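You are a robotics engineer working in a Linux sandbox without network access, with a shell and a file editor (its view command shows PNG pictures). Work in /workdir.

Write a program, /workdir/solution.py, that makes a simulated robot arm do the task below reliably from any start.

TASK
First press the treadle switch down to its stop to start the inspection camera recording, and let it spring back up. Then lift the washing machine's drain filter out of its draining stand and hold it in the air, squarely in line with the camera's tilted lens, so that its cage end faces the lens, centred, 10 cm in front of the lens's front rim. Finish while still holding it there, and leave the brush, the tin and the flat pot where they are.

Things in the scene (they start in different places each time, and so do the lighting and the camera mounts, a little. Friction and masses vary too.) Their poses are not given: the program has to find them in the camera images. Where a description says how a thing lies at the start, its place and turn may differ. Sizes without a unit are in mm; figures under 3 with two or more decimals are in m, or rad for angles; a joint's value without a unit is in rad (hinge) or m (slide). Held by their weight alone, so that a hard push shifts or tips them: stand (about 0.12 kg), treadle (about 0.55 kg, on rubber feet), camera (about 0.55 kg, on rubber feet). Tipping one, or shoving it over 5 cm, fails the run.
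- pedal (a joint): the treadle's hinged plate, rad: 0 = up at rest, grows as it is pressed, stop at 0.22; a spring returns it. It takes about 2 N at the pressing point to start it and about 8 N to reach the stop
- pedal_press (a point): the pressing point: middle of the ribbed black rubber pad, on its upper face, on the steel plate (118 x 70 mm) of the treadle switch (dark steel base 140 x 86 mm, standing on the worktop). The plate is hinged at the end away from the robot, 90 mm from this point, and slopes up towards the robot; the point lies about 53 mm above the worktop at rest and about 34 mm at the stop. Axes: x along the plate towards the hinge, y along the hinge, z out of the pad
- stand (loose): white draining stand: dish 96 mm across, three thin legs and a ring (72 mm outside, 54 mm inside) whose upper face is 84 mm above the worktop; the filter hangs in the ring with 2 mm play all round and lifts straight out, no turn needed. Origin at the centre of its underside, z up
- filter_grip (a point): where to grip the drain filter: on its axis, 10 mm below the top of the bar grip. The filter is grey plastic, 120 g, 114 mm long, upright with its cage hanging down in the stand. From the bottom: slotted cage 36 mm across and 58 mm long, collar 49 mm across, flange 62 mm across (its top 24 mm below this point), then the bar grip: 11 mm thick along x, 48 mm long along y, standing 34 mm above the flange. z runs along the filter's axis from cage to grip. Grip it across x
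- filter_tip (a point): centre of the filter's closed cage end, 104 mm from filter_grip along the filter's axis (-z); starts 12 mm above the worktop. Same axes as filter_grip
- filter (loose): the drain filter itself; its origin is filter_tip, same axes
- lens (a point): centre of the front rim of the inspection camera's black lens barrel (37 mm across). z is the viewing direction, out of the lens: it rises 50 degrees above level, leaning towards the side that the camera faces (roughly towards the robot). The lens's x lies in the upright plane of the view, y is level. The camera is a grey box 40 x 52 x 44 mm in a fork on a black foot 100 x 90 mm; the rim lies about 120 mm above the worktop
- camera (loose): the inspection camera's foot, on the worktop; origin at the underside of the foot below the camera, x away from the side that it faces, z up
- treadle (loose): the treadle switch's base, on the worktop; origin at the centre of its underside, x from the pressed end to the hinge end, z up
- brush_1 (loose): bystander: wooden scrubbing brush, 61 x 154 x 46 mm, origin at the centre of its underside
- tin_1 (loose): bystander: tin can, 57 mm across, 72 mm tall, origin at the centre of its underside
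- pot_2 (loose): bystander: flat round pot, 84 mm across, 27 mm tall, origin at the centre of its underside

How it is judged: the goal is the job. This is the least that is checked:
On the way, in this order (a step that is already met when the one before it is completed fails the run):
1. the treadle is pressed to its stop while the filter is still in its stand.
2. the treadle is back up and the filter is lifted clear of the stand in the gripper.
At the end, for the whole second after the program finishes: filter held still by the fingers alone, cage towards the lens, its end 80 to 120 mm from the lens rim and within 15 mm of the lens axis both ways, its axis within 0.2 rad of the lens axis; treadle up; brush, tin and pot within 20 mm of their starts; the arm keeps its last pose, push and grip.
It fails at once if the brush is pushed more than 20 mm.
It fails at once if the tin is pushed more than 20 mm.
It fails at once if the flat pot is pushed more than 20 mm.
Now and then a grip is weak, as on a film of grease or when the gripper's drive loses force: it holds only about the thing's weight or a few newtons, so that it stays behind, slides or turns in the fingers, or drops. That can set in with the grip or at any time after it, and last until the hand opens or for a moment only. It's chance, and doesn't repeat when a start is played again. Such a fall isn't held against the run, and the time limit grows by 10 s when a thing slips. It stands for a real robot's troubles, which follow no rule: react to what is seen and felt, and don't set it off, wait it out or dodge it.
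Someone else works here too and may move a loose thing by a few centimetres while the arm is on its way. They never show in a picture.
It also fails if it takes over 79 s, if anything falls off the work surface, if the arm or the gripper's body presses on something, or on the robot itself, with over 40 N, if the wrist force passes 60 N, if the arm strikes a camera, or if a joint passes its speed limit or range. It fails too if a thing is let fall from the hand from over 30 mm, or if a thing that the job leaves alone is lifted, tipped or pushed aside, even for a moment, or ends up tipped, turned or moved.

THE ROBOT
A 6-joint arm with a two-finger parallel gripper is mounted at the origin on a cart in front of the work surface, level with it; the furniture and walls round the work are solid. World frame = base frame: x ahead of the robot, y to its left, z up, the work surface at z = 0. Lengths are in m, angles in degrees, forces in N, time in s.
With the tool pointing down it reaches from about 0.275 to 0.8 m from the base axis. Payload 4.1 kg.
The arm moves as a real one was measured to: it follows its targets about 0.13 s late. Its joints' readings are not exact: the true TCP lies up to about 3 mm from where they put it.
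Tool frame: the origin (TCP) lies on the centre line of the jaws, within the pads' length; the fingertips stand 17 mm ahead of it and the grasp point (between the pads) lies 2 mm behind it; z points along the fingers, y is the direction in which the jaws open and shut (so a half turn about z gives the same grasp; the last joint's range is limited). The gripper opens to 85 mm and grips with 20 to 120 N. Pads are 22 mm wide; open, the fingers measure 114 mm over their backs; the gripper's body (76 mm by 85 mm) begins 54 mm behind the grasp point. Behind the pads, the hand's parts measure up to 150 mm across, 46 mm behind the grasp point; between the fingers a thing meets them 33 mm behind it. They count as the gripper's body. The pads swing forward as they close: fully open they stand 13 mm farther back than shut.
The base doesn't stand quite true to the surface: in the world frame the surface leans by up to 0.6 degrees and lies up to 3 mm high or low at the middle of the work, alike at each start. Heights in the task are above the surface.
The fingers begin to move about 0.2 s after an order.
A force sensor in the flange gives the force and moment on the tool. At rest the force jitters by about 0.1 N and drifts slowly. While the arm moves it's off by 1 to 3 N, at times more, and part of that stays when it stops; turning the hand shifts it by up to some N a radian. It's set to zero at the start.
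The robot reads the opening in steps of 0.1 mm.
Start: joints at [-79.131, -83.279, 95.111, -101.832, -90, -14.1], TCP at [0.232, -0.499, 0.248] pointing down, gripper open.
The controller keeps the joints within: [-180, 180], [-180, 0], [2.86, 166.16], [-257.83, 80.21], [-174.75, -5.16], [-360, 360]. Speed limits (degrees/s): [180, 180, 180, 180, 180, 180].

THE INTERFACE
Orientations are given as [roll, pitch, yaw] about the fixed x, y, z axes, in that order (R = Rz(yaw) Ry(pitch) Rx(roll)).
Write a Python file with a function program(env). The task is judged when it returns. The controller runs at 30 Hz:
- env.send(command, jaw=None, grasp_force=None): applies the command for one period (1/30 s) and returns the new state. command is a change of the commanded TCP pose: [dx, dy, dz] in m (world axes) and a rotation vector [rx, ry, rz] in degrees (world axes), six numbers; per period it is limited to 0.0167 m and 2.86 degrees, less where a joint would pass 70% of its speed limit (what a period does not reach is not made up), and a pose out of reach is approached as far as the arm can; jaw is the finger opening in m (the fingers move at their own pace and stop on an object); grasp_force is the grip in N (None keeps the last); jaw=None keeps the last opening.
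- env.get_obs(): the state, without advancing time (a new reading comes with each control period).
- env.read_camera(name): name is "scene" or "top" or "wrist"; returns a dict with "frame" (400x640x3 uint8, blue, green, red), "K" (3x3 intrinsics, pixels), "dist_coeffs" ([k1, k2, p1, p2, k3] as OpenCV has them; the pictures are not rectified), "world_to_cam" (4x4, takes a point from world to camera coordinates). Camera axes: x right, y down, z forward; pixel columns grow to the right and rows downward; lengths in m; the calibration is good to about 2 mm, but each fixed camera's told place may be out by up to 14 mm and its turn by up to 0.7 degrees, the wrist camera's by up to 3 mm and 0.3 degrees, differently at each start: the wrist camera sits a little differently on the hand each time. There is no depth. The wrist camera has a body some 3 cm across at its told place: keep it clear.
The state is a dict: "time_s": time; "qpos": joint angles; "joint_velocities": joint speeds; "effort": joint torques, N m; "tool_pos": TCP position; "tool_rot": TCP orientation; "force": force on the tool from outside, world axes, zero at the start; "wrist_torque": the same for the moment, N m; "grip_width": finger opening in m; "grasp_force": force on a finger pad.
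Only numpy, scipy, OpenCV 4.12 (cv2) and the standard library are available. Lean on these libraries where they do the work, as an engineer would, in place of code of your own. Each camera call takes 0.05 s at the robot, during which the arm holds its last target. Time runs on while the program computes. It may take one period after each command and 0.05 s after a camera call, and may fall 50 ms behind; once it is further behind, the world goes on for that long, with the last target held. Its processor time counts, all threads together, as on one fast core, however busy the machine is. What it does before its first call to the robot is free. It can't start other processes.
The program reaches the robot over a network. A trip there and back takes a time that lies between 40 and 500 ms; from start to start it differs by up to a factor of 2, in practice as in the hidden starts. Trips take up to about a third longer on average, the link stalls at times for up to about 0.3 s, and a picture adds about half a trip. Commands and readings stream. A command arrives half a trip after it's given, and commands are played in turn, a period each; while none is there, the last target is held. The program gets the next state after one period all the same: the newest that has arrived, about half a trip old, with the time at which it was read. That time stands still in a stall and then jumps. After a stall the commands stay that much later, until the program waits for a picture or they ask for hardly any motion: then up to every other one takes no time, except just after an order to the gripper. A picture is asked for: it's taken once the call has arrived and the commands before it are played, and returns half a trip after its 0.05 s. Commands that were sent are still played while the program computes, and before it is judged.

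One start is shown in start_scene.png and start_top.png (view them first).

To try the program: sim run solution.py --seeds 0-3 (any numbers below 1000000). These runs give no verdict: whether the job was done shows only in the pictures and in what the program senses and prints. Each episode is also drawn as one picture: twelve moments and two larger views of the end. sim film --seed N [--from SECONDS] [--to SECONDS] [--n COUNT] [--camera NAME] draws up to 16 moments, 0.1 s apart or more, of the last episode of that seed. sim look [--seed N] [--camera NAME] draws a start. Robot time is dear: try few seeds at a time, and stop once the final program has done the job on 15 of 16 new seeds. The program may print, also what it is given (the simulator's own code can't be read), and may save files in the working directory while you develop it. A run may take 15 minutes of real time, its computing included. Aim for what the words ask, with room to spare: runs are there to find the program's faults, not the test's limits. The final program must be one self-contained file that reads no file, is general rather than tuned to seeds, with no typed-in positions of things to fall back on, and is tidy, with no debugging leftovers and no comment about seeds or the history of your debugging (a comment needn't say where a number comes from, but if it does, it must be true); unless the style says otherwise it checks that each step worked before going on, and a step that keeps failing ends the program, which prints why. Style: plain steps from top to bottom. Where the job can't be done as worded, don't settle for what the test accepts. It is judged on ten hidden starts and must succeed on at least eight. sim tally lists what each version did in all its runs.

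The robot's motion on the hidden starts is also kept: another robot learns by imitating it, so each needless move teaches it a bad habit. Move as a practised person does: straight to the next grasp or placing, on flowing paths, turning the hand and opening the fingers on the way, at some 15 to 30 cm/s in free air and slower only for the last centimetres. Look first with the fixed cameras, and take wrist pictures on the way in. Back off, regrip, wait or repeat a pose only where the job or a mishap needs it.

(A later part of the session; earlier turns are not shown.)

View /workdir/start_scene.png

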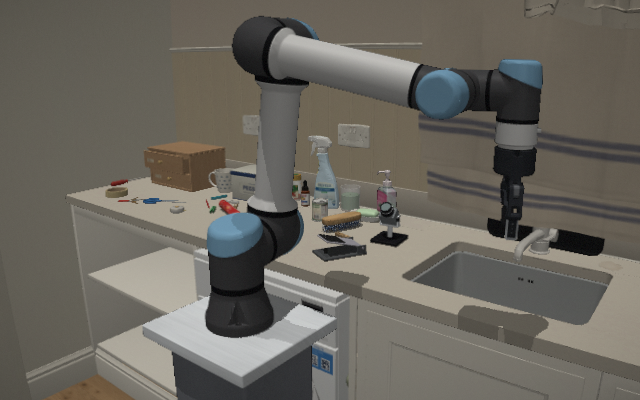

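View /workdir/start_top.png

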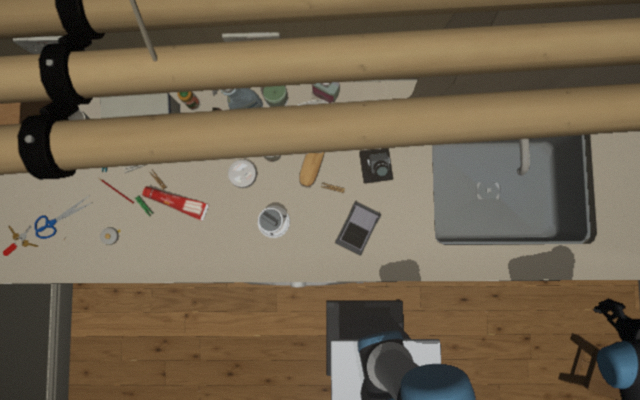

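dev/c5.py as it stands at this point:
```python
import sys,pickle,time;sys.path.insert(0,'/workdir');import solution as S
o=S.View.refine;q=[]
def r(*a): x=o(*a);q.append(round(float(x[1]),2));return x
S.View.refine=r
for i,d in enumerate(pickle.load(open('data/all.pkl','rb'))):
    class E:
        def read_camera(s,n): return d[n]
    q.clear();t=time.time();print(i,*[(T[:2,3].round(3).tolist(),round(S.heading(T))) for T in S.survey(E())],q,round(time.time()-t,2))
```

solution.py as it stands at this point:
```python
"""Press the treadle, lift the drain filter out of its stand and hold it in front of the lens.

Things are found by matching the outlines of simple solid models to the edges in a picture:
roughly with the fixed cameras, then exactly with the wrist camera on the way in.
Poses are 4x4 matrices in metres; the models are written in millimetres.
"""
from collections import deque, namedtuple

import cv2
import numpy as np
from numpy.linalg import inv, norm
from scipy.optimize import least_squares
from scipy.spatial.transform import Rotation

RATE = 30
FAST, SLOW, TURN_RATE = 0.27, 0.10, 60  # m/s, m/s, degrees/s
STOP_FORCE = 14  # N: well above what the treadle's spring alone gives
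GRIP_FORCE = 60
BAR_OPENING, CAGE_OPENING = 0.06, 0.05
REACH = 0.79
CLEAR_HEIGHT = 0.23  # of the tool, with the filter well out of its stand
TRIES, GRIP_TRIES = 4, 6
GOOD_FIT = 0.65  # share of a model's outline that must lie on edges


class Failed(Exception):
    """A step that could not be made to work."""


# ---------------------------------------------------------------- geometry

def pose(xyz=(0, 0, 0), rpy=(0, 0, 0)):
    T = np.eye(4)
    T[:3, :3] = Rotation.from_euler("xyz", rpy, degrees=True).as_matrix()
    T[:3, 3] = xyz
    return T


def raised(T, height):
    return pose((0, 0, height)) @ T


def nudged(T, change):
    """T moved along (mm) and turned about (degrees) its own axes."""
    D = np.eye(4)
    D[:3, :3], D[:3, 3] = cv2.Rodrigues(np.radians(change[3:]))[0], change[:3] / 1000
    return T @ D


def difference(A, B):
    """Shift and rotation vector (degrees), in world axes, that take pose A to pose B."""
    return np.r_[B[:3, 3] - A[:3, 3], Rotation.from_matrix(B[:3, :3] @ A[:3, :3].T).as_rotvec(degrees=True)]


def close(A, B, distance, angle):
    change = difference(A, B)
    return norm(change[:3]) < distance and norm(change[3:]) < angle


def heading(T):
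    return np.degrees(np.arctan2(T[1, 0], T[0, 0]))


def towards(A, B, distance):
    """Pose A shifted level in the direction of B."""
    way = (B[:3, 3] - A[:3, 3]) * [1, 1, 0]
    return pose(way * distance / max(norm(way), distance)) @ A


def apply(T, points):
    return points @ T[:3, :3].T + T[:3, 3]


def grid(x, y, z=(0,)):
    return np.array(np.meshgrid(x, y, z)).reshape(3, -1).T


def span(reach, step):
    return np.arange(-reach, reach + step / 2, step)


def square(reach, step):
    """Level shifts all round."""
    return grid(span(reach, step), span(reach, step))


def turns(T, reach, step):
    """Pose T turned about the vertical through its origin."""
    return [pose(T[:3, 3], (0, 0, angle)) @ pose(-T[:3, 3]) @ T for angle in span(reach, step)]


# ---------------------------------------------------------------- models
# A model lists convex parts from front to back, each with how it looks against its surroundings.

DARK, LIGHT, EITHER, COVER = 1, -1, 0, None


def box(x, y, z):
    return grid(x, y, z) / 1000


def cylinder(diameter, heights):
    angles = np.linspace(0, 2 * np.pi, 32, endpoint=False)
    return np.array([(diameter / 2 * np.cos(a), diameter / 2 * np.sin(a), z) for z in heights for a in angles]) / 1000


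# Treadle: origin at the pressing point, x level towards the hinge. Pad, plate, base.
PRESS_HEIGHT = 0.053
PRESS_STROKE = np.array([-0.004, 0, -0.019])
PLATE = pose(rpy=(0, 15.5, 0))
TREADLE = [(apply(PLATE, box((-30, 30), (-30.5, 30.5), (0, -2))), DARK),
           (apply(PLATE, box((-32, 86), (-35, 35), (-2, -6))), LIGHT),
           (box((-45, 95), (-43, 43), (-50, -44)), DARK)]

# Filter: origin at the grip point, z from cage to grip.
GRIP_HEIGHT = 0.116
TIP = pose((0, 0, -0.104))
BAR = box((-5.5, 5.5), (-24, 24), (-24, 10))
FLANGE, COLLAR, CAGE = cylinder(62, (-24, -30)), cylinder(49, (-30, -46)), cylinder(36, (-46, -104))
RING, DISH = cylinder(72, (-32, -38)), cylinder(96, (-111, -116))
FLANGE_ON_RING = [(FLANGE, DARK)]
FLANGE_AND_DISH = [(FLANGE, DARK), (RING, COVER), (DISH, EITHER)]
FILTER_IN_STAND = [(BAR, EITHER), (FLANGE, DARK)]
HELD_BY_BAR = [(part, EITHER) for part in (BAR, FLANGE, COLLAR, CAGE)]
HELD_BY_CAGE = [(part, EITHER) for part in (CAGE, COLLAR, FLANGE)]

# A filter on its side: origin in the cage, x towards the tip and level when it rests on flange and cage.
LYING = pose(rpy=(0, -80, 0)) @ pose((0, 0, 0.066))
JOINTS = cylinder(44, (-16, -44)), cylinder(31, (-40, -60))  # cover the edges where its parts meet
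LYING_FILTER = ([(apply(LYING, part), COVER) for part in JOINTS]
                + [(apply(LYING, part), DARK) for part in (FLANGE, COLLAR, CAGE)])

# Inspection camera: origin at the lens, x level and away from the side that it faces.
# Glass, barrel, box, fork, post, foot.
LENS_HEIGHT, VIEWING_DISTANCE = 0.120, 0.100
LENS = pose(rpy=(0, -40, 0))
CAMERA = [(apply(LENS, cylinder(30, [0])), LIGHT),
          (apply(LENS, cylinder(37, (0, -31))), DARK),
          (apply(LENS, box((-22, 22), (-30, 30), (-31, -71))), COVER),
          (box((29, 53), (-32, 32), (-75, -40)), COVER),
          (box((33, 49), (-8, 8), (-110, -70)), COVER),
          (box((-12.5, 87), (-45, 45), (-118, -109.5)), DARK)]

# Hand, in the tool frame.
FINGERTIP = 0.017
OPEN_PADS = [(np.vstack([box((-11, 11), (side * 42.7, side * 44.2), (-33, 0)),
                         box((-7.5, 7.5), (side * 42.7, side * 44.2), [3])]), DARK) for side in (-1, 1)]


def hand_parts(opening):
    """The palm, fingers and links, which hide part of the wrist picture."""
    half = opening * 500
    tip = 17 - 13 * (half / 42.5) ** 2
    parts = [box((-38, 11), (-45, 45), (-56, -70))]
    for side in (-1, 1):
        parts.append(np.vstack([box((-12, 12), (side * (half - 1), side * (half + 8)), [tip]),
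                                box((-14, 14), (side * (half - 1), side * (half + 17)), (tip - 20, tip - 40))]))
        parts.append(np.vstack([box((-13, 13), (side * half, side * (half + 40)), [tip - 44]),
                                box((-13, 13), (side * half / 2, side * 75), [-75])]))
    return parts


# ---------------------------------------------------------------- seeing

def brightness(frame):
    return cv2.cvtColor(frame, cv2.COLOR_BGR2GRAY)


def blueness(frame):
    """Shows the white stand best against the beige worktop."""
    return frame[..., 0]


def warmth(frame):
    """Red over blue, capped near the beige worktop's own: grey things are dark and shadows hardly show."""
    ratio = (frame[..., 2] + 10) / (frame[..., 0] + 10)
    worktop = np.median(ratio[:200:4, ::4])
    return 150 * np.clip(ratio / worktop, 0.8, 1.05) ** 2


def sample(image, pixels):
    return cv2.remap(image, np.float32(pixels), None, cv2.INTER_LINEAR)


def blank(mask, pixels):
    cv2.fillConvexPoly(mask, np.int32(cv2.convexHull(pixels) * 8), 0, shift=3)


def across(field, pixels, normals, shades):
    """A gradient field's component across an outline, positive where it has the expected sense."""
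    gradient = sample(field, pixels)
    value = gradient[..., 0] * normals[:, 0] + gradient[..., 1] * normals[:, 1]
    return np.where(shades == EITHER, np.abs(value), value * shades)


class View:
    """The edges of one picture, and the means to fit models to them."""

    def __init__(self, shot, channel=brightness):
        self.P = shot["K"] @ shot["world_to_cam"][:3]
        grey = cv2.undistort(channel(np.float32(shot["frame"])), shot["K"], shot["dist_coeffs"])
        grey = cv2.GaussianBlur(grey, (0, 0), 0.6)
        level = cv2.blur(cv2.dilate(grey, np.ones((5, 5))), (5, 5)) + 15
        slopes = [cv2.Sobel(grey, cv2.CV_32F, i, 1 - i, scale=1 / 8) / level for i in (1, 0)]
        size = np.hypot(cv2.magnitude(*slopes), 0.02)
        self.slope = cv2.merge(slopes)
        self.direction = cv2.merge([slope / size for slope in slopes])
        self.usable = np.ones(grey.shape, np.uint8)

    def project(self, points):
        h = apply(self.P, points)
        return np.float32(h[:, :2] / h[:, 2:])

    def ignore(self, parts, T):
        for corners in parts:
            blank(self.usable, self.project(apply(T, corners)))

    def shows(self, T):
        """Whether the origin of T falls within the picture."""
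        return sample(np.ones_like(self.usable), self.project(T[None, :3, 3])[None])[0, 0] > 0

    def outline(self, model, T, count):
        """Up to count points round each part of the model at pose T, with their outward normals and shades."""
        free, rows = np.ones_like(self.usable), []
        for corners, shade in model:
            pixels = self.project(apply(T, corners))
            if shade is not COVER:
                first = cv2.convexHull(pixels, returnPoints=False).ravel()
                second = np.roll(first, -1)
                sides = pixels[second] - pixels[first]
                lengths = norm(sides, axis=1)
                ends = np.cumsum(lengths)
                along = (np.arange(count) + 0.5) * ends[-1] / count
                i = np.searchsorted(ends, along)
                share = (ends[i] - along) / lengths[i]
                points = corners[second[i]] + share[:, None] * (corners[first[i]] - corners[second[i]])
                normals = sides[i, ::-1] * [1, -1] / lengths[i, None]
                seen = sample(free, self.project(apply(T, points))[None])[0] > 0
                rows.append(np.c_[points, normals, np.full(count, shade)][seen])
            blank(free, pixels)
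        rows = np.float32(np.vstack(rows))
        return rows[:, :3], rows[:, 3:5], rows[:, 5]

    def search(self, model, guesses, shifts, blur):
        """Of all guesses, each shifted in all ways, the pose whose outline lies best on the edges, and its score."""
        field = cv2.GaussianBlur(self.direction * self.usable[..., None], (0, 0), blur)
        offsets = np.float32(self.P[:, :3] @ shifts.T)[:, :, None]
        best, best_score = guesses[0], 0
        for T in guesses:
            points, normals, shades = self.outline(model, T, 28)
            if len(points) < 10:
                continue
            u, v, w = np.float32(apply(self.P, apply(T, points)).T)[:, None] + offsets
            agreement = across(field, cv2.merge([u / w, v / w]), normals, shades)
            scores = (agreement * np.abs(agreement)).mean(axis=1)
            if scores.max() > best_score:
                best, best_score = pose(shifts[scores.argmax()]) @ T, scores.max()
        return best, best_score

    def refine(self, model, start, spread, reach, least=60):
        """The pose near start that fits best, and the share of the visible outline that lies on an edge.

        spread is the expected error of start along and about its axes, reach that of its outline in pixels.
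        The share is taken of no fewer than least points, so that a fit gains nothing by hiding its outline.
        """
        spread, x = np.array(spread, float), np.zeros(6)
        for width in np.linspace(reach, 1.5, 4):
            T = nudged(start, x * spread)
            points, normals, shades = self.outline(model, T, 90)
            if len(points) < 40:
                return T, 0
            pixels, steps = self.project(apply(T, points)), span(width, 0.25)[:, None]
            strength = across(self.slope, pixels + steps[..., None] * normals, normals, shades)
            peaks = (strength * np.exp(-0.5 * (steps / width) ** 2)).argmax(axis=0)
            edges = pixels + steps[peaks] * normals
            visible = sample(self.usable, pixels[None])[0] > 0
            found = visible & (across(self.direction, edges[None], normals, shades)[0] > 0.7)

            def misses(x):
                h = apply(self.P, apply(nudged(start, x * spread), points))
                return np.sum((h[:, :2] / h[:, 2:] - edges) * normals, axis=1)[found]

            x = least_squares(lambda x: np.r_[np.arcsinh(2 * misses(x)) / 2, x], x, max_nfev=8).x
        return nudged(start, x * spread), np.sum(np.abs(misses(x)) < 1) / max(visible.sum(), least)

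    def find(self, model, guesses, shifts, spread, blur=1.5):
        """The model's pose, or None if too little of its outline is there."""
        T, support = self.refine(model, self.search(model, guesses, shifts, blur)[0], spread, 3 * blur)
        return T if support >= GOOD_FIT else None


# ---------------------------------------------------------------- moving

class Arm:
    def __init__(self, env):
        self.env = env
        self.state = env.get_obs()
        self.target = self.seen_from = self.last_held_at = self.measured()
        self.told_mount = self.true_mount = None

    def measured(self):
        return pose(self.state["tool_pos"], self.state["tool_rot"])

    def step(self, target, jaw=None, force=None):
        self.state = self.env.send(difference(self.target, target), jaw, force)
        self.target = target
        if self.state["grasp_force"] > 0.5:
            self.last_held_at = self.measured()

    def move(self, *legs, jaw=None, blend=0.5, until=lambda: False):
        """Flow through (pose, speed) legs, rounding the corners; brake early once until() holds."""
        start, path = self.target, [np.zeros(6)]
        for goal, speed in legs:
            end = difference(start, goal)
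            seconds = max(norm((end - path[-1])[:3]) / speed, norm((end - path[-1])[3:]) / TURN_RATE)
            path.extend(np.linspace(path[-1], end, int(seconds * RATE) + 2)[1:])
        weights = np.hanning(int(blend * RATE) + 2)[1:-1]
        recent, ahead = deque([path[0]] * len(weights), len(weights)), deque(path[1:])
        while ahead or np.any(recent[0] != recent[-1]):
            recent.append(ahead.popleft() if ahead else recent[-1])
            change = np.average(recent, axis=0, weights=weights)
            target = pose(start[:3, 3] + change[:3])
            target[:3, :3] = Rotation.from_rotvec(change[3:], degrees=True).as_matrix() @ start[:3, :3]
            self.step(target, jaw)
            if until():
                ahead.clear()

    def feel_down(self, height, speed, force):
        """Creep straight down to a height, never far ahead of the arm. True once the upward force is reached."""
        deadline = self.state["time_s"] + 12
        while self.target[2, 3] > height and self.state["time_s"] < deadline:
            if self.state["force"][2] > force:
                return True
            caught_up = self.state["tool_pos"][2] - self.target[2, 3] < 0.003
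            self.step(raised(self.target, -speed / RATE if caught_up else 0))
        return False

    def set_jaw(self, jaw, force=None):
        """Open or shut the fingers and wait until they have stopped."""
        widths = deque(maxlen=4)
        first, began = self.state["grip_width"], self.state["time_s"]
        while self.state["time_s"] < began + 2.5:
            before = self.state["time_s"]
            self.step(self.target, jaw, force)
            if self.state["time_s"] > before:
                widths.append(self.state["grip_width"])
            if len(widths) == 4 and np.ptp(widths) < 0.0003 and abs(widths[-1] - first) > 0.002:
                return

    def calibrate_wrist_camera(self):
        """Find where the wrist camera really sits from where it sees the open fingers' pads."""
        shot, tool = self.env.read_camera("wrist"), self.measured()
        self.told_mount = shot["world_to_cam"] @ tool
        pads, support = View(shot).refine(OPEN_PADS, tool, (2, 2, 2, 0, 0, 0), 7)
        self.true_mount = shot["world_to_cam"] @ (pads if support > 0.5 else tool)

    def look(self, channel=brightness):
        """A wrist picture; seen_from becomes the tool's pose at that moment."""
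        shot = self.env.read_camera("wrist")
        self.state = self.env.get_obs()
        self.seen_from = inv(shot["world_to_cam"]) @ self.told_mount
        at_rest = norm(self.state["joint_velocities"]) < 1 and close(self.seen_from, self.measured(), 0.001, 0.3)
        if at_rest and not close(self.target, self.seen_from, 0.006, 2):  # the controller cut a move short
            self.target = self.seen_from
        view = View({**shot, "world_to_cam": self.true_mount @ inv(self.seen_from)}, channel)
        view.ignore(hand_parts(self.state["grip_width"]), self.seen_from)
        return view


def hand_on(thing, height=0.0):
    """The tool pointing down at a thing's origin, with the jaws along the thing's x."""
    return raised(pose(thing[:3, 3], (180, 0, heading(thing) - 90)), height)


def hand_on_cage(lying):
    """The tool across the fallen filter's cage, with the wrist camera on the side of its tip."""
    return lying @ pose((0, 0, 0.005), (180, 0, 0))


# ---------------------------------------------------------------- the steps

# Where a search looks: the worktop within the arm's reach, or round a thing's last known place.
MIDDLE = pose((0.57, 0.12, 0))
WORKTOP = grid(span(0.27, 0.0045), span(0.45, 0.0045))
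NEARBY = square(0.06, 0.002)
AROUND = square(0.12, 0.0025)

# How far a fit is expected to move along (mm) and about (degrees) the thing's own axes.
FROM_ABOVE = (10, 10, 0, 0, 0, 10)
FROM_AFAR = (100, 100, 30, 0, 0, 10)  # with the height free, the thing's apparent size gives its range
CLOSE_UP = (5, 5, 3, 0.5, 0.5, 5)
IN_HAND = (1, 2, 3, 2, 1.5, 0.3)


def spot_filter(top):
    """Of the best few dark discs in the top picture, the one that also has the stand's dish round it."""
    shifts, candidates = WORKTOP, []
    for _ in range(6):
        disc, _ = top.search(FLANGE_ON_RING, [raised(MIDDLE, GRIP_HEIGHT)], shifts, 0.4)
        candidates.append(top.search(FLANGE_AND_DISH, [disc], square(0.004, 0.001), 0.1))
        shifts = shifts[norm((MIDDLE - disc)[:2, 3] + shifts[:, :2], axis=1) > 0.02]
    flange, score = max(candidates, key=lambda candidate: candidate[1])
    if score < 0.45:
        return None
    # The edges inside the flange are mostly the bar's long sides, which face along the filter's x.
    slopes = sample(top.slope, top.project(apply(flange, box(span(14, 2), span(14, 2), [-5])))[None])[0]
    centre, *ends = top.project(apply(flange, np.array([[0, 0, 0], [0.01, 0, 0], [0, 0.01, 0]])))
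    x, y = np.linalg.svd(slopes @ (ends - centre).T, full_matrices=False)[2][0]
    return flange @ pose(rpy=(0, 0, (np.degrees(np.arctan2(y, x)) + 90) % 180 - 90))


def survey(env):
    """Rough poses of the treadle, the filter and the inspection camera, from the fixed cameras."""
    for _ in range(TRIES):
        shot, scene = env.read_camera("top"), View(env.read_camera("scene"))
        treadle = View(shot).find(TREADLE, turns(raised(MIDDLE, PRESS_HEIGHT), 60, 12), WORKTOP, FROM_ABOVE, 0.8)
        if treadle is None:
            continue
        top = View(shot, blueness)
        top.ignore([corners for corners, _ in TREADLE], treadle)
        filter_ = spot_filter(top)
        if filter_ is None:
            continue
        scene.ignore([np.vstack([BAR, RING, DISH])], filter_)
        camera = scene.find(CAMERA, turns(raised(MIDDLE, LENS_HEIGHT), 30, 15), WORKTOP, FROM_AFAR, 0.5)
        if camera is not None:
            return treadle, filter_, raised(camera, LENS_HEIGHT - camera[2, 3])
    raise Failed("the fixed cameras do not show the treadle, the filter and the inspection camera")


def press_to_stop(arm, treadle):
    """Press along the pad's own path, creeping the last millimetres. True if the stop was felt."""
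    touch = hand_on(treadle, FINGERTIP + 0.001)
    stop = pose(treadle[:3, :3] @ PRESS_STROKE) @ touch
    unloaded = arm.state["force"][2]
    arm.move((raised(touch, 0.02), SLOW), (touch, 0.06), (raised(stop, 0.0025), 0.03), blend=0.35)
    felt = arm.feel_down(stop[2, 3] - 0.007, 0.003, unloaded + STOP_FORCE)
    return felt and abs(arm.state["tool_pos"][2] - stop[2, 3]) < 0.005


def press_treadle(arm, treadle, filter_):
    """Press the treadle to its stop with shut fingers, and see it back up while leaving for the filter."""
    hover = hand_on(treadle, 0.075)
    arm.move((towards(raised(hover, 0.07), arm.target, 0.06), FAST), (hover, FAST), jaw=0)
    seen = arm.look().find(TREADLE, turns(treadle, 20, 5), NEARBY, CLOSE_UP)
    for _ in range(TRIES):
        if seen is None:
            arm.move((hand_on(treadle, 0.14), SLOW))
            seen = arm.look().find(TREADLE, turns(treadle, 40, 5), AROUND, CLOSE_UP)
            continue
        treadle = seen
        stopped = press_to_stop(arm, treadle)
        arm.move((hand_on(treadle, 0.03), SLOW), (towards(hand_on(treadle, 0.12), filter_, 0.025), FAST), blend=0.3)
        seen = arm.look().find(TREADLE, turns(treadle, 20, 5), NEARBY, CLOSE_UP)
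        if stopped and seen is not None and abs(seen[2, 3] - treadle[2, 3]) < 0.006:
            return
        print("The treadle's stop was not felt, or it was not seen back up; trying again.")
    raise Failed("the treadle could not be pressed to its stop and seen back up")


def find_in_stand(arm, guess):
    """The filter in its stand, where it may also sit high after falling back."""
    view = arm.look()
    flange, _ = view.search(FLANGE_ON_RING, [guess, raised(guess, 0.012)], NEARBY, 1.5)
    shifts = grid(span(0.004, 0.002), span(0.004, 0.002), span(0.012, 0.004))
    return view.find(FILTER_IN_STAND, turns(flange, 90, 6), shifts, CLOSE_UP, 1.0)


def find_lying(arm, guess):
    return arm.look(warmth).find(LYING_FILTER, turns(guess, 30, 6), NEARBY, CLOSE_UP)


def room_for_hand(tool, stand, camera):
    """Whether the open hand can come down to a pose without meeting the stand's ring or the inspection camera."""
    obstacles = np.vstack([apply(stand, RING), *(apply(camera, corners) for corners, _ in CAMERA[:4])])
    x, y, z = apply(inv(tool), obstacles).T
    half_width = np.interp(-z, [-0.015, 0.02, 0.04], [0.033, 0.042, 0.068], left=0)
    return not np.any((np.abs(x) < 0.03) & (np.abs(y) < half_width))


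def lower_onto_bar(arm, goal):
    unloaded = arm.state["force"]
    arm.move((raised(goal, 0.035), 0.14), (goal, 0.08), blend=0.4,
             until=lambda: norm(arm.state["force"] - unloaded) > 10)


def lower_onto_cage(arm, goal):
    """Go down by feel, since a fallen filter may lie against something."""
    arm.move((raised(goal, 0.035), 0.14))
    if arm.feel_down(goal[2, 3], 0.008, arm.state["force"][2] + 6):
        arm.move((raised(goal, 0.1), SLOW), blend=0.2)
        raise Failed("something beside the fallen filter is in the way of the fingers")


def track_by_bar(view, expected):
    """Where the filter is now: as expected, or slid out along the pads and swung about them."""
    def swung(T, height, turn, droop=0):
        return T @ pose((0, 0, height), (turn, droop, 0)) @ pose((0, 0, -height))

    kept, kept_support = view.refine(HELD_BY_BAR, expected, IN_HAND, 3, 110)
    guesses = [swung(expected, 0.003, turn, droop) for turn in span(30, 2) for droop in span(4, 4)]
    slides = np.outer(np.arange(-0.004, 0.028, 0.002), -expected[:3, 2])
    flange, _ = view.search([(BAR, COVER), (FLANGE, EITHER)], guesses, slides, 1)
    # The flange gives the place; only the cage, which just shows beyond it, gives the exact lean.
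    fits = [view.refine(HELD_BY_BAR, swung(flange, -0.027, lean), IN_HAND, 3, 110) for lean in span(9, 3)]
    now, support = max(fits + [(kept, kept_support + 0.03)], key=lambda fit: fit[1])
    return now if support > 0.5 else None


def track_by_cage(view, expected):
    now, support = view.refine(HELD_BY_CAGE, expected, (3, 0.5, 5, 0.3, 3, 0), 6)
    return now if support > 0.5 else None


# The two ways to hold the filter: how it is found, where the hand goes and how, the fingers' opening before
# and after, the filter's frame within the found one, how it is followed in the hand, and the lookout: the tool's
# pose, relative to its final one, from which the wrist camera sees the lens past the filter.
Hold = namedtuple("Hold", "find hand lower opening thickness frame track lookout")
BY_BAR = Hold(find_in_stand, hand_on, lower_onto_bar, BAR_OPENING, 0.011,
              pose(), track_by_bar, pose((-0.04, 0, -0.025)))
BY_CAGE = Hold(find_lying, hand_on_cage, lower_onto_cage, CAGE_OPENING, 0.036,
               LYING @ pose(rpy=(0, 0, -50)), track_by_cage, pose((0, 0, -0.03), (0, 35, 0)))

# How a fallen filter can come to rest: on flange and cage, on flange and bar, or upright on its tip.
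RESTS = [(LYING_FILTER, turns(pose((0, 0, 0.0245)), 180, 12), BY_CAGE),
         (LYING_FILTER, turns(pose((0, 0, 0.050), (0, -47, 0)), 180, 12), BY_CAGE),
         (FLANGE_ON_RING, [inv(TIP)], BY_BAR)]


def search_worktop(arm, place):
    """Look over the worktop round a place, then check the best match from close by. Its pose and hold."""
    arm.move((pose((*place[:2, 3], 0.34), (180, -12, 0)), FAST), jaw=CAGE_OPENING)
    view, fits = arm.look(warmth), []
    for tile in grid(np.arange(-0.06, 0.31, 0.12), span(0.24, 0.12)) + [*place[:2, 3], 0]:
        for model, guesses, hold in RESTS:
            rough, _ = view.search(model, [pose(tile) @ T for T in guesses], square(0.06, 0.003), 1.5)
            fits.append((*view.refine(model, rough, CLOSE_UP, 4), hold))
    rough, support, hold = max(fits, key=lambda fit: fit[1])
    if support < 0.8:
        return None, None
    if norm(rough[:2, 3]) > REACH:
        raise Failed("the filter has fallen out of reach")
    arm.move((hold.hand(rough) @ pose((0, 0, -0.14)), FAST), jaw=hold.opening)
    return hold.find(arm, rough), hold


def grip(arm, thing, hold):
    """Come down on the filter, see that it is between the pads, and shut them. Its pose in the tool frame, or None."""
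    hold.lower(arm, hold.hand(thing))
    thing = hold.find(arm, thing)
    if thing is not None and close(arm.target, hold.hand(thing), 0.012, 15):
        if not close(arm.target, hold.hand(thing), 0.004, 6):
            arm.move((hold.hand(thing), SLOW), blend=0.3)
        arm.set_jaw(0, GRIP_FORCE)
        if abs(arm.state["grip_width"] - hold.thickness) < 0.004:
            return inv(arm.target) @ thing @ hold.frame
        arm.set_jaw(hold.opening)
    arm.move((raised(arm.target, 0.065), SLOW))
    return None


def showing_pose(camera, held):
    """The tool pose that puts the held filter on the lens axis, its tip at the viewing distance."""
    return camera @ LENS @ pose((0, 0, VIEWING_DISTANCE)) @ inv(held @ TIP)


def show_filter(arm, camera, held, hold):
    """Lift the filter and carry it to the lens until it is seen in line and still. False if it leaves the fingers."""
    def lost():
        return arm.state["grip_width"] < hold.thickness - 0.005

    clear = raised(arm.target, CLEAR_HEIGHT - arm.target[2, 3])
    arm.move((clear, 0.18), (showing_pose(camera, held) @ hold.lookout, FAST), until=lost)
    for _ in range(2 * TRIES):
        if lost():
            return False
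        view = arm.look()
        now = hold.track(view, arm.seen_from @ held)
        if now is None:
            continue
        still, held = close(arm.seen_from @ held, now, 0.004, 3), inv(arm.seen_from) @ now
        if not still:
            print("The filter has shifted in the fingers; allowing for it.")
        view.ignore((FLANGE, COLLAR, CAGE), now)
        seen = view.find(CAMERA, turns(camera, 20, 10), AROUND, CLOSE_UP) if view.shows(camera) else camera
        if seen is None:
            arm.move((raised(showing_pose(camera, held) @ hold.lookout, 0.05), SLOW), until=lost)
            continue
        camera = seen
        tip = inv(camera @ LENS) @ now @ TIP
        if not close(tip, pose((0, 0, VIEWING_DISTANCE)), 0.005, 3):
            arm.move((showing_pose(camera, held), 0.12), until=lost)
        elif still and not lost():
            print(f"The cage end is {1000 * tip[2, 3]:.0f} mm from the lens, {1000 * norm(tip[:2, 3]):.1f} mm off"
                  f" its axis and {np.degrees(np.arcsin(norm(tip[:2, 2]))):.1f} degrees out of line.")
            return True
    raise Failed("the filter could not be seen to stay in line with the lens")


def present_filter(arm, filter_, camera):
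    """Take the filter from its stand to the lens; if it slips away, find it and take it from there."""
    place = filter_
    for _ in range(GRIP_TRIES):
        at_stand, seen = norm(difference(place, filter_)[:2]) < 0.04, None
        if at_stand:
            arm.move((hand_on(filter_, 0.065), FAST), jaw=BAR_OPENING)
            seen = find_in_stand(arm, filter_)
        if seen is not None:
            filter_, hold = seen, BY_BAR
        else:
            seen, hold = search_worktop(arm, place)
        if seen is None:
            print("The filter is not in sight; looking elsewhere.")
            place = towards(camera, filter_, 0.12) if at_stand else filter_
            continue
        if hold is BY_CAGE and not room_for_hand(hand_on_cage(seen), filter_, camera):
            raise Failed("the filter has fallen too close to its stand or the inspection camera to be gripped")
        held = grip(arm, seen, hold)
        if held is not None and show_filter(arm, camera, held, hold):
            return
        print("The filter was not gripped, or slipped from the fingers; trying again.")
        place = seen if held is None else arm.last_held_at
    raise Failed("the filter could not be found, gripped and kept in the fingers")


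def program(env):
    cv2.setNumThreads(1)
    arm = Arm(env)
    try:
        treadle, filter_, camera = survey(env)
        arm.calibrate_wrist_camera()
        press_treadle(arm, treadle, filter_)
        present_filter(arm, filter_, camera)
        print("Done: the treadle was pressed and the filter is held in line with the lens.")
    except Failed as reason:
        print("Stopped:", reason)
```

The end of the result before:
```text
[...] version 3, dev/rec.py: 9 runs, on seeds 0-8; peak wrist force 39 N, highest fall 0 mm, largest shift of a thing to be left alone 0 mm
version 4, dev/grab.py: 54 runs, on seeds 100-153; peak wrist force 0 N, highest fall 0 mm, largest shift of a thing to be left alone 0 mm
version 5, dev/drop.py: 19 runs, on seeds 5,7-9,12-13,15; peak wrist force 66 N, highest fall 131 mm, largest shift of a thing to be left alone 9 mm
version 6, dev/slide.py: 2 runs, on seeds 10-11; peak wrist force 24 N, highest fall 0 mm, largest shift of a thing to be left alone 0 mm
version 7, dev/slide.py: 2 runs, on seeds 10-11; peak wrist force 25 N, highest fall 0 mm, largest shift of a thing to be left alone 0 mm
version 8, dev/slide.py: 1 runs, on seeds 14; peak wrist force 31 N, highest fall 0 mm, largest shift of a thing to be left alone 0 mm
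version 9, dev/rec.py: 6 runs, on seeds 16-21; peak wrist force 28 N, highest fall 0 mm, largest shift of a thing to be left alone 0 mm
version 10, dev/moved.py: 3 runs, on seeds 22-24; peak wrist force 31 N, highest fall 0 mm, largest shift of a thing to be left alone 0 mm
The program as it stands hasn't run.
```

```bash
cd /workdir && python3 - <<'E'
s=open('solution.py').read()
a=s.index('def spot_filter(top):');b=s.index('def press_to_stop')
new='''def spot_filter(shot, others):
    """Of the best few dark discs in the top picture, the one that also has the stand's dish round it."""
    top, grey = View(shot, blueness), View(shot)
    for parts, T in others:
        top.ignore(parts, T)
        grey.ignore(parts, T)
    shifts, candidates = WORKTOP, []
    for _ in range(6):
        disc, _ = top.search(FLANGE_ON_RING, [raised(MIDDLE, GRIP_HEIGHT)], shifts, 0.4)
        fits = [view.search(FLANGE_AND_DISH, [disc], square(0.004, 0.001), 0.1) for view in (top, grey)]
        candidates.append((fits[0][0], np.mean([score for _, score in fits])))
        shifts = shifts[norm((MIDDLE - disc)[:2, 3] + shifts[:, :2], axis=1) > 0.02]
    flange, score = max(candidates, key=lambda candidate: candidate[1])
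    if score < 0.42:
        return None
    # The edges inside the flange are mostly the bar's long sides, which face along the filter's x.
    slopes = sample(top.slope, top.project(apply(flange, box(span(14, 2), span(14, 2), [-5])))[None])[0]
    centre, *ends = top.project(apply(flange, np.array([[0, 0, 0], [0.01, 0, 0], [0, 0.01, 0]])))
    x, y = np.linalg.svd(slopes @ (ends - centre).T, full_matrices=False)[2][0]
    return flange @ pose(rpy=(0, 0, (np.degrees(np.arctan2(y, x)) + 90) % 180 - 90))


def spot_camera(scene):
    camera = scene.find(CAMERA, turns(raised(MIDDLE, LENS_HEIGHT), 30, 15), WORKTOP, FROM_AFAR, 0.5)
    return None if camera is None else raised(camera, LENS_HEIGHT - camera[2, 3])


def survey(env):
    """Rough poses of the treadle, the filter and the inspection camera, from the fixed cameras."""
    for _ in range(TRIES):
        shot, scene = env.read_camera("top"), View(env.read_camera("scene"))
        treadle = View(shot).find(TREADLE, turns(raised(MIDDLE, PRESS_HEIGHT), 60, 12), WORKTOP, FROM_ABOVE, 0.8)
        if treadle is None:
            continue
        camera, others = spot_camera(scene), [([corners for corners, _ in TREADLE], treadle)]
        if camera is not None:
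            others.append(([cylinder(120, [0])], camera))  # from above, its lens looks much like the filter
        filter_ = spot_filter(shot, others)
        if filter_ is None:
            continue
        if camera is None:  # the filter may stand in front of it
            scene.ignore([np.vstack([BAR, RING, DISH])], filter_)
            camera = spot_camera(scene)
        if camera is not None:
            return treadle, filter_, camera
    raise Failed("the fixed cameras do not show the treadle, the filter and the inspection camera")


'''
open('solution.py','w').write(s[:a]+new+s[b:])
E
awk 'length>120' solution.py; python3 dev/c5.py; sed -n 308,378p solution.py
```

```text
0 ([0.433, 0.329], 26) ([0.484, 0.039], -4) ([0.664, -0.098], 13) [0.9, 0.98] 0.58
1 ([0.447, 0.306], 24) ([0.444, 0.1], 14) ([0.713, -0.119], 15) [0.89, 1.0] 0.47
2 ([0.535, 0.36], -11) ([0.442, 0.184], -25) ([0.691, 0.03], 16) [0.86, 0.99] 0.54
3 ([0.494, -0.025], -8) ([0.402, 0.316], 0) ([0.649, 0.0], -7) [0.88, 1.0] 0.59
4 ([0.459, 0.056], -29) ([0.513, 0.234], -35) ([0.634, -0.035], -10) [0.87, 0.96] 0.61
5 ([0.467, 0.08], -46) ([0.413, 0.398], -15) ([0.724, -0.067], -3) [0.9, 0.97] 0.51
6 ([0.43, 0.256], -25) ([0.482, 0.043], -40) ([0.696, 0.091], -16) [0.93, 0.94] 0.51
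7 ([0.465, 0.231], 16) ([0.485, 0.441], -32) ([0.623, -0.081], 17) [0.92, 0.93] 0.55
8 ([0.468, 0.335], 6) ([0.446, 0.194], -7) ([0.677, 0.036], -10) [0.89, 0.97] 0.61
9 ([0.476, 0.372], -6) ([0.455, 0.183], -48) ([0.696, -0.051], -9) [0.86, 0.94] 0.54
10 ([0.406, 0.229], 12) ([0.581, 0.3], -46) ([0.678, -0.003], 10) [0.89, 1.0] 0.52
11 ([0.458, 0.349], -4) ([0.451, 0.071], -4) ([0.695, -0.06], -5) [0.83, 0.93] 0.51
12 ([0.388, 0.196], -5) ([0.501, -0.014], -19) ([0.666, 0.024], -8) [0.9, 0.99] 0.45
13 ([0.455, 0.324], -10) ([0.427, 0.121], 3) ([0.671, 0.059], -12) [0.89, 1.0] 0.53
14 ([0.454, 0.387], -14) ([0.481, 0.154], 6) ([0.684, -0.023], 16) [0.86, 0.99] 0.51
15 ([0.467, 0.411], 23) ([0.447, 0.2], -19) ([0.661, -0.047], -1) [0.88, 1.0] 0.5
16 ([0.382, 0.23], -2) ([0.507, 0.036], -18) ([0.71, -0.027], 16) [0.91, 0.95] 0.53
17 ([0.442, 0.078], -13) ([0.455, 0.42], 32) ([0.618, -0.069], 6) [0.93, 0.98] 0.53
18 ([0.519, 0.305], 7) ([0.552, 0.002], -3) ([0.636, -0.089], 1) [0.87, 0.97] 0.59
19 ([0.417, 0.193], 2) ([0.394, 0.35], 0) ([0.559, 0.018], 16) [0.88, 0.94] 0.5
20 ([0.371, 0.295], 8) ([0.451, 0.148], 33) ([0.599, 0.035], 8) [0.87, 0.99] 0.57
21 ([0.464, -0.005], -17) ([0.435, 0.426], 5) ([0.631, 0.007], -4) [0.91, 0.93] 0.52
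22 ([0.477, 0.017], -3) ([0.469, 0.274], -29) ([0.677, -0.079], -2) [0.9, 0.99] 0.48
23 ([0.533, 0.345], -17) ([0.431, 0.245], 58) ([0.725, -0.117], 16) [0.84, 0.95] 0.51
24 ([0.41, 0.106], 4) ([0.415, 0.286], 13) ([0.56, -0.072], 12) [0.92, 0.97] 0.64
25 ([0.458, 0.026], 21) ([0.541, 0.299], -4) ([0.594, 0.004], 0) [0.9, 0.97] 0.46
26 ([0.436, 0.167], 5) ([0.541, 0.342], -33) ([0.61, 0.037], 3) [0.84, 0.93] 0.46
27 ([0.44, 0.196], 24) ([0.59, 0.01], -13) ([0.661, -0.08], -6) [0.91, 0.99] 0.46
28 ([0.467, -0.019], -16) ([0.441, 0.362], 5) ([0.624, 0.029], 14) [0.88, 0.98] 0.48
29 ([0.429, 0.175], 24) ([0.487, 0.37], -17) ([0.679, -0.092], 11) [0.89, 0.98] 0.48
30 ([0.498, 0.295], -8) ([0.428, 0.046], -23) ([0.704, 0.016], -10) [0.85, 0.98] 0.48
31 ([0.42, 0.157], -12) ([0.398, 0.416], 13) ([0.67, -0.03], 4) [0.89, 0.97] 0.49
32 ([0.414, 0.22], -2) ([0.545, 0.426], -50) ([0.725, 0.031], -8) [0.88, 1.0] 0.49
33 ([0.403, 0.313], -7) ([0.572, 0.034], -20) ([0.736, -0.126], -3) [0.88, 0.99] 0.52
34 ([0.442, 0.123], 15) ([0.531, 0.367], -16) ([0.653, -0.018], -7) [0.93, 1.0] 0.46
35 ([0.44, 0.162], 4) ([0.507, 0.351], 34) ([0.68, 0.069], -3) [0.89, 0.97] 0.46
36 ([0.403, 0.281], 5) ([0.472, 0.164], -34) ([0.73, 0.035], 2) [0.9, 0.98] 0.57
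37 ([0.398, 0.185], 8) ([0.396, 0.399], 29) ([0.679, 0.025], -10) [0.9, 0.95] 0.53
38 ([0.467, 0.199], 5) ([0.435, 0.397], 4) ([0.726, -0.024], 8) [0.87, 1.0] 0.49
39 ([0.448, 0.085], -29) ([0.386, 0.272], 31) ([0.609, 0.057], -17) [0.93, 0.92] 0.52
40 ([0.49, 0.037], -19) ([0.477, 0.296], -42) ([0.665, -0.073], 0) [0.92, 1.0] 0.52
41 ([0.387, 0.277], -13) ([0.447, 0.012], -49) ([0.599, 0.028], 2) [0.91, 0.99] 0.52
42 ([0.439, 0.261], 2) ([0.475, 0.014], 36) ([0.648, 0.039], 6) [0.93, 0.94] 0.53
43 ([0.475, 0.367], -30) ([0.451, 0.221], 10) ([0.608, 0.033], -10) [0.84, 0.91] 0.54
44 ([0.425, 0.159], 6) ([0.475, 0.308], -45) ([0.572, 0.044], -3) [0.91, 0.95] 0.52
45 ([0.454, 0.052], 28) ([0.48, 0.389], 6) ([0.596, -0.051], -3) [0.91, 0.97] 0.49
46 ([0.424, 0.268], -45) ([0.417, -0.003], -19) ([0.644, -0.044], 4) [0.88, 0.96] 0.52
47 ([0.466, 0.022], 22) ([0.559, 0.3], 42) ([0.705, -0.091], -10) [0.9, 0.99] 0.51
48 ([0.443, 0.362], -1) ([0.46, 0.113], -15) ([0.707, 0.021], -15) [0.83, 0.92] 0.52
49 ([0.439, 0.013], 13) ([0.541, 0.355], 15) ([0.625, -0.058], 5) [0.91, 0.97] 0.5
50 ([0.447, 0.299], 20) ([0.428, 0.022], -37) ([0.661, -0.05], 4) [0.91, 0.97] 0.45
51 ([0.513, 0.433], -22) ([0.471, 0.115], -2) ([0.706, 0.051], 4) [0.89, 1.0] 0.53
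52 ([0.438, 0.116], 2) ([0.564, 0.435], -12) ([0.702, -0.004], -12) [0.91, 0.97] 0.48
53 ([0.447, 0.272], 20) ([0.487, 0.097], 54) ([0.66, 0.056], 3) [0.92, 0.96] 0.46
54 ([0.488, 0.359], 10) ([0.475, -0.01], -41) ([0.677, -0.079], 5) [0.88, 0.95] 0.47
55 ([0.442, 0.074], 2) ([0.503, 0.434], 41) ([0.676, 0.099], -13) [0.86, 0.95] 0.5
56 ([0.437, 0.037], -2) ([0.496, 0.334], 3) ([0.723, -0.039], 9) [0.89, 0.99] 0.55
57 ([0.426, 0.039], -11) ([0.467, 0.379], -45) ([0.65, -0.061], -9) [0.91, 0.97] 0.57
58 ([0.487, 0.045], -13) ([0.532, 0.352], 15) ([0.655, 0.005], -18) [0.96, 0.84] 0.55
59 ([0.446, 0.018], 8) ([0.433, 0.262], -8) ([0.694, -0.004], 10) [0.92, 0.99] 0.53
60 ([0.395, 0.234], 6) ([0.47, 0.106], -50) ([0.678, -0.064], 4) [0.89, 0.99] 0.45
61 ([0.413, 0.286], 16) ([0.407, 0.089], 2) ([0.721, 0.007], 17) [0.88, 0.98] 0.52
62 ([0.435, 0.401], 11) ([0.481, 0.031], 5) ([0.686, 0.021], -8) [0.89, 0.97] 0.47
63 ([0.397, 0.342], 15) ([0.449, -0.001], -31) ([0.717, -0.13], 4) [0.86, 0.96] 0.48
64 ([0.379, 0.377], 6) ([0.497, -0.012], 44) ([0.734, -0.109], 11) [0.85, 1.0] 0.52
65 ([0.437, -0.009], -5) ([0.457, 0.257], -4) ([0.666, -0.075], 15) [0.92, 0.95] 0.53
66 ([0.419, 0.389], 4) ([0.464, 0.252], -1) ([0.706, -0.078], -13) [0.87, 0.97] 0.55
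67 ([0.384, 0.266], 2) ([0.497, 0.027], 57) ([0.733, -0.045], 8) [0.89, 0.97] 0.57
68 ([0.422, 0.053], -3) ([0.451, 0.379], -13) ([0.702, -0.101], 13) [0.91, 0.99] 0.61
69 ([0.433, 0.37], -22) ([0.418, 0.139], -30) ([0.69, -0.018], 8) [0.85, 1.0] 0.54
70 ([0.435, 0.101], 11) ([0.426, 0.309], -46) ([0.653, -0.032], 13) [0.89, 0.98] 0.59
71 ([0.393, 0.381], -6) ([0.517, -0.01], -6) ([0.647, -0.053], 15) [0.85, 0.98] 0.51
72 ([0.408, 0.306], -6) ([0.463, 0.135], -9) ([0.704, -0.07], -4) [0.9, 0.99] 0.54
73 ([0.446, 0.076], 1) ([0.42, 0.33], 5) ([0.556, -0.04], -1) [0.88, 0.97] 0.55
74 ([0.45, 0.096], 9) ([0.434, 0.378], -21) ([0.683, -0.102], 3) [0.9, 0.98] 0.5
75 ([0.466, 0.344], 19) ([0.522, -0.009], -37) ([0.693, 0.016], -8) [0.9, 0.98] 0.5
76 ([0.458, -0.001], -15) ([0.439, 0.372], -15) ([0.638, 0.034], -9) [0.92, 0.98] 0.46
77 ([0.491, 0.357], -20) ([0.471, 0.056], 16) ([0.723, -0.084], 0) [0.89, 0.97] 0.48
78 ([0.453, 0.041], -26) ([0.479, 0.379], 45) ([0.645, -0.097], 16) [0.93, 0.98] 0.44
            self.last_held_at = self.measured()

    def move(self, *legs, jaw=None, blend=0.5, until=lambda: False):
        """Flow through (pose, speed) legs, rounding the corners; brake early once until() holds."""
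        start, path = self.target, [np.zeros(6)]
        for goal, speed in legs:
            end = difference(start, goal)
            seconds = max(norm((end - path[-1])[:3]) / speed, norm((end - path[-1])[3:]) / TURN_RATE)
            path.extend(np.linspace(path[-1], end, int(seconds * RATE) + 2)[1:])
        weights = np.hanning(int(blend * RATE) + 2)[1:-1]
        recent, ahead = deque([path[0]] * len(weights), len(weights)), deque(path[1:])
        while ahead or np.any(recent[0] != recent[-1]):
            recent.append(ahead.popleft() if ahead else recent[-1])
            change = np.average(recent, axis=0, weights=weights)
            target = pose(start[:3, 3] + change[:3])
            target[:3, :3] = Rotation.from_rotvec(change[3:], degrees=True).as_matrix() @ start[:3, :3]
            self.step(target, jaw)
            if until():
                ahead.clear()

    def feel_down(self, height, speed, force):
        """Creep straight down to a height, never far ahead of the arm. True once the upward force is reached."""
        deadline = self.state["time_s"] + 12
        while self.target[2, 3] > height and self.state["time_s"] < deadline:
            if self.state["force"][2] > force:
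                return True
            caught_up = self.state["tool_pos"][2] - self.target[2, 3] < 0.003
            self.step(raised(self.target, -speed / RATE if caught_up else 0))
        return False

    def set_jaw(self, jaw, force=None):
        """Open or shut the fingers and wait until they have stopped."""
        widths = deque(maxlen=4)
        first, began = self.state["grip_width"], self.state["time_s"]
        while self.state["time_s"] < began + 2.5:
            before = self.state["time_s"]
            self.step(self.target, jaw, force)
            if self.state["time_s"] > before:
                widths.append(self.state["grip_width"])
            if len(widths) == 4 and np.ptp(widths) < 0.0003 and abs(widths[-1] - first) > 0.002:
                return

    def calibrate_wrist_camera(self):
        """Find where the wrist camera really sits from where it sees the open fingers' pads."""
        shot, tool = self.env.read_camera("wrist"), self.measured()
        self.told_mount = shot["world_to_cam"] @ tool
        pads, support = View(shot).refine(OPEN_PADS, tool, (2, 2, 2, 0, 0, 0), 7)
        self.true_mount = shot["world_to_cam"] @ (pads if support > 0.5 else tool)

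    def look(self, channel=brightness):
        """A wrist picture; seen_from becomes the tool's pose at that moment."""
        shot = self.env.read_camera("wrist")
        self.state = self.env.get_obs()
        self.seen_from = inv(shot["world_to_cam"]) @ self.told_mount
        at_rest = norm(self.state["joint_velocities"]) < 1 and close(self.seen_from, self.measured(), 0.001, 0.3)
        if at_rest and not close(self.target, self.seen_from, 0.006, 2):  # the controller cut a move short
            self.target = self.seen_from
        view = View({**shot, "world_to_cam": self.true_mount @ inv(self.seen_from)}, channel)
        view.ignore(hand_parts(self.state["grip_width"]), self.seen_from)
        return view


def hand_on(thing, height=0.0):
    """The tool pointing down at a thing's origin, with the jaws along the thing's x."""
    return raised(pose(thing[:3, 3], (180, 0, heading(thing) - 90)), height)


def hand_on_cage(lying):
    """The tool across the fallen filter's cage, with the wrist camera on the side of its tip."""
    return lying @ pose((0, 0, 0.005), (180, 0, 0))
```

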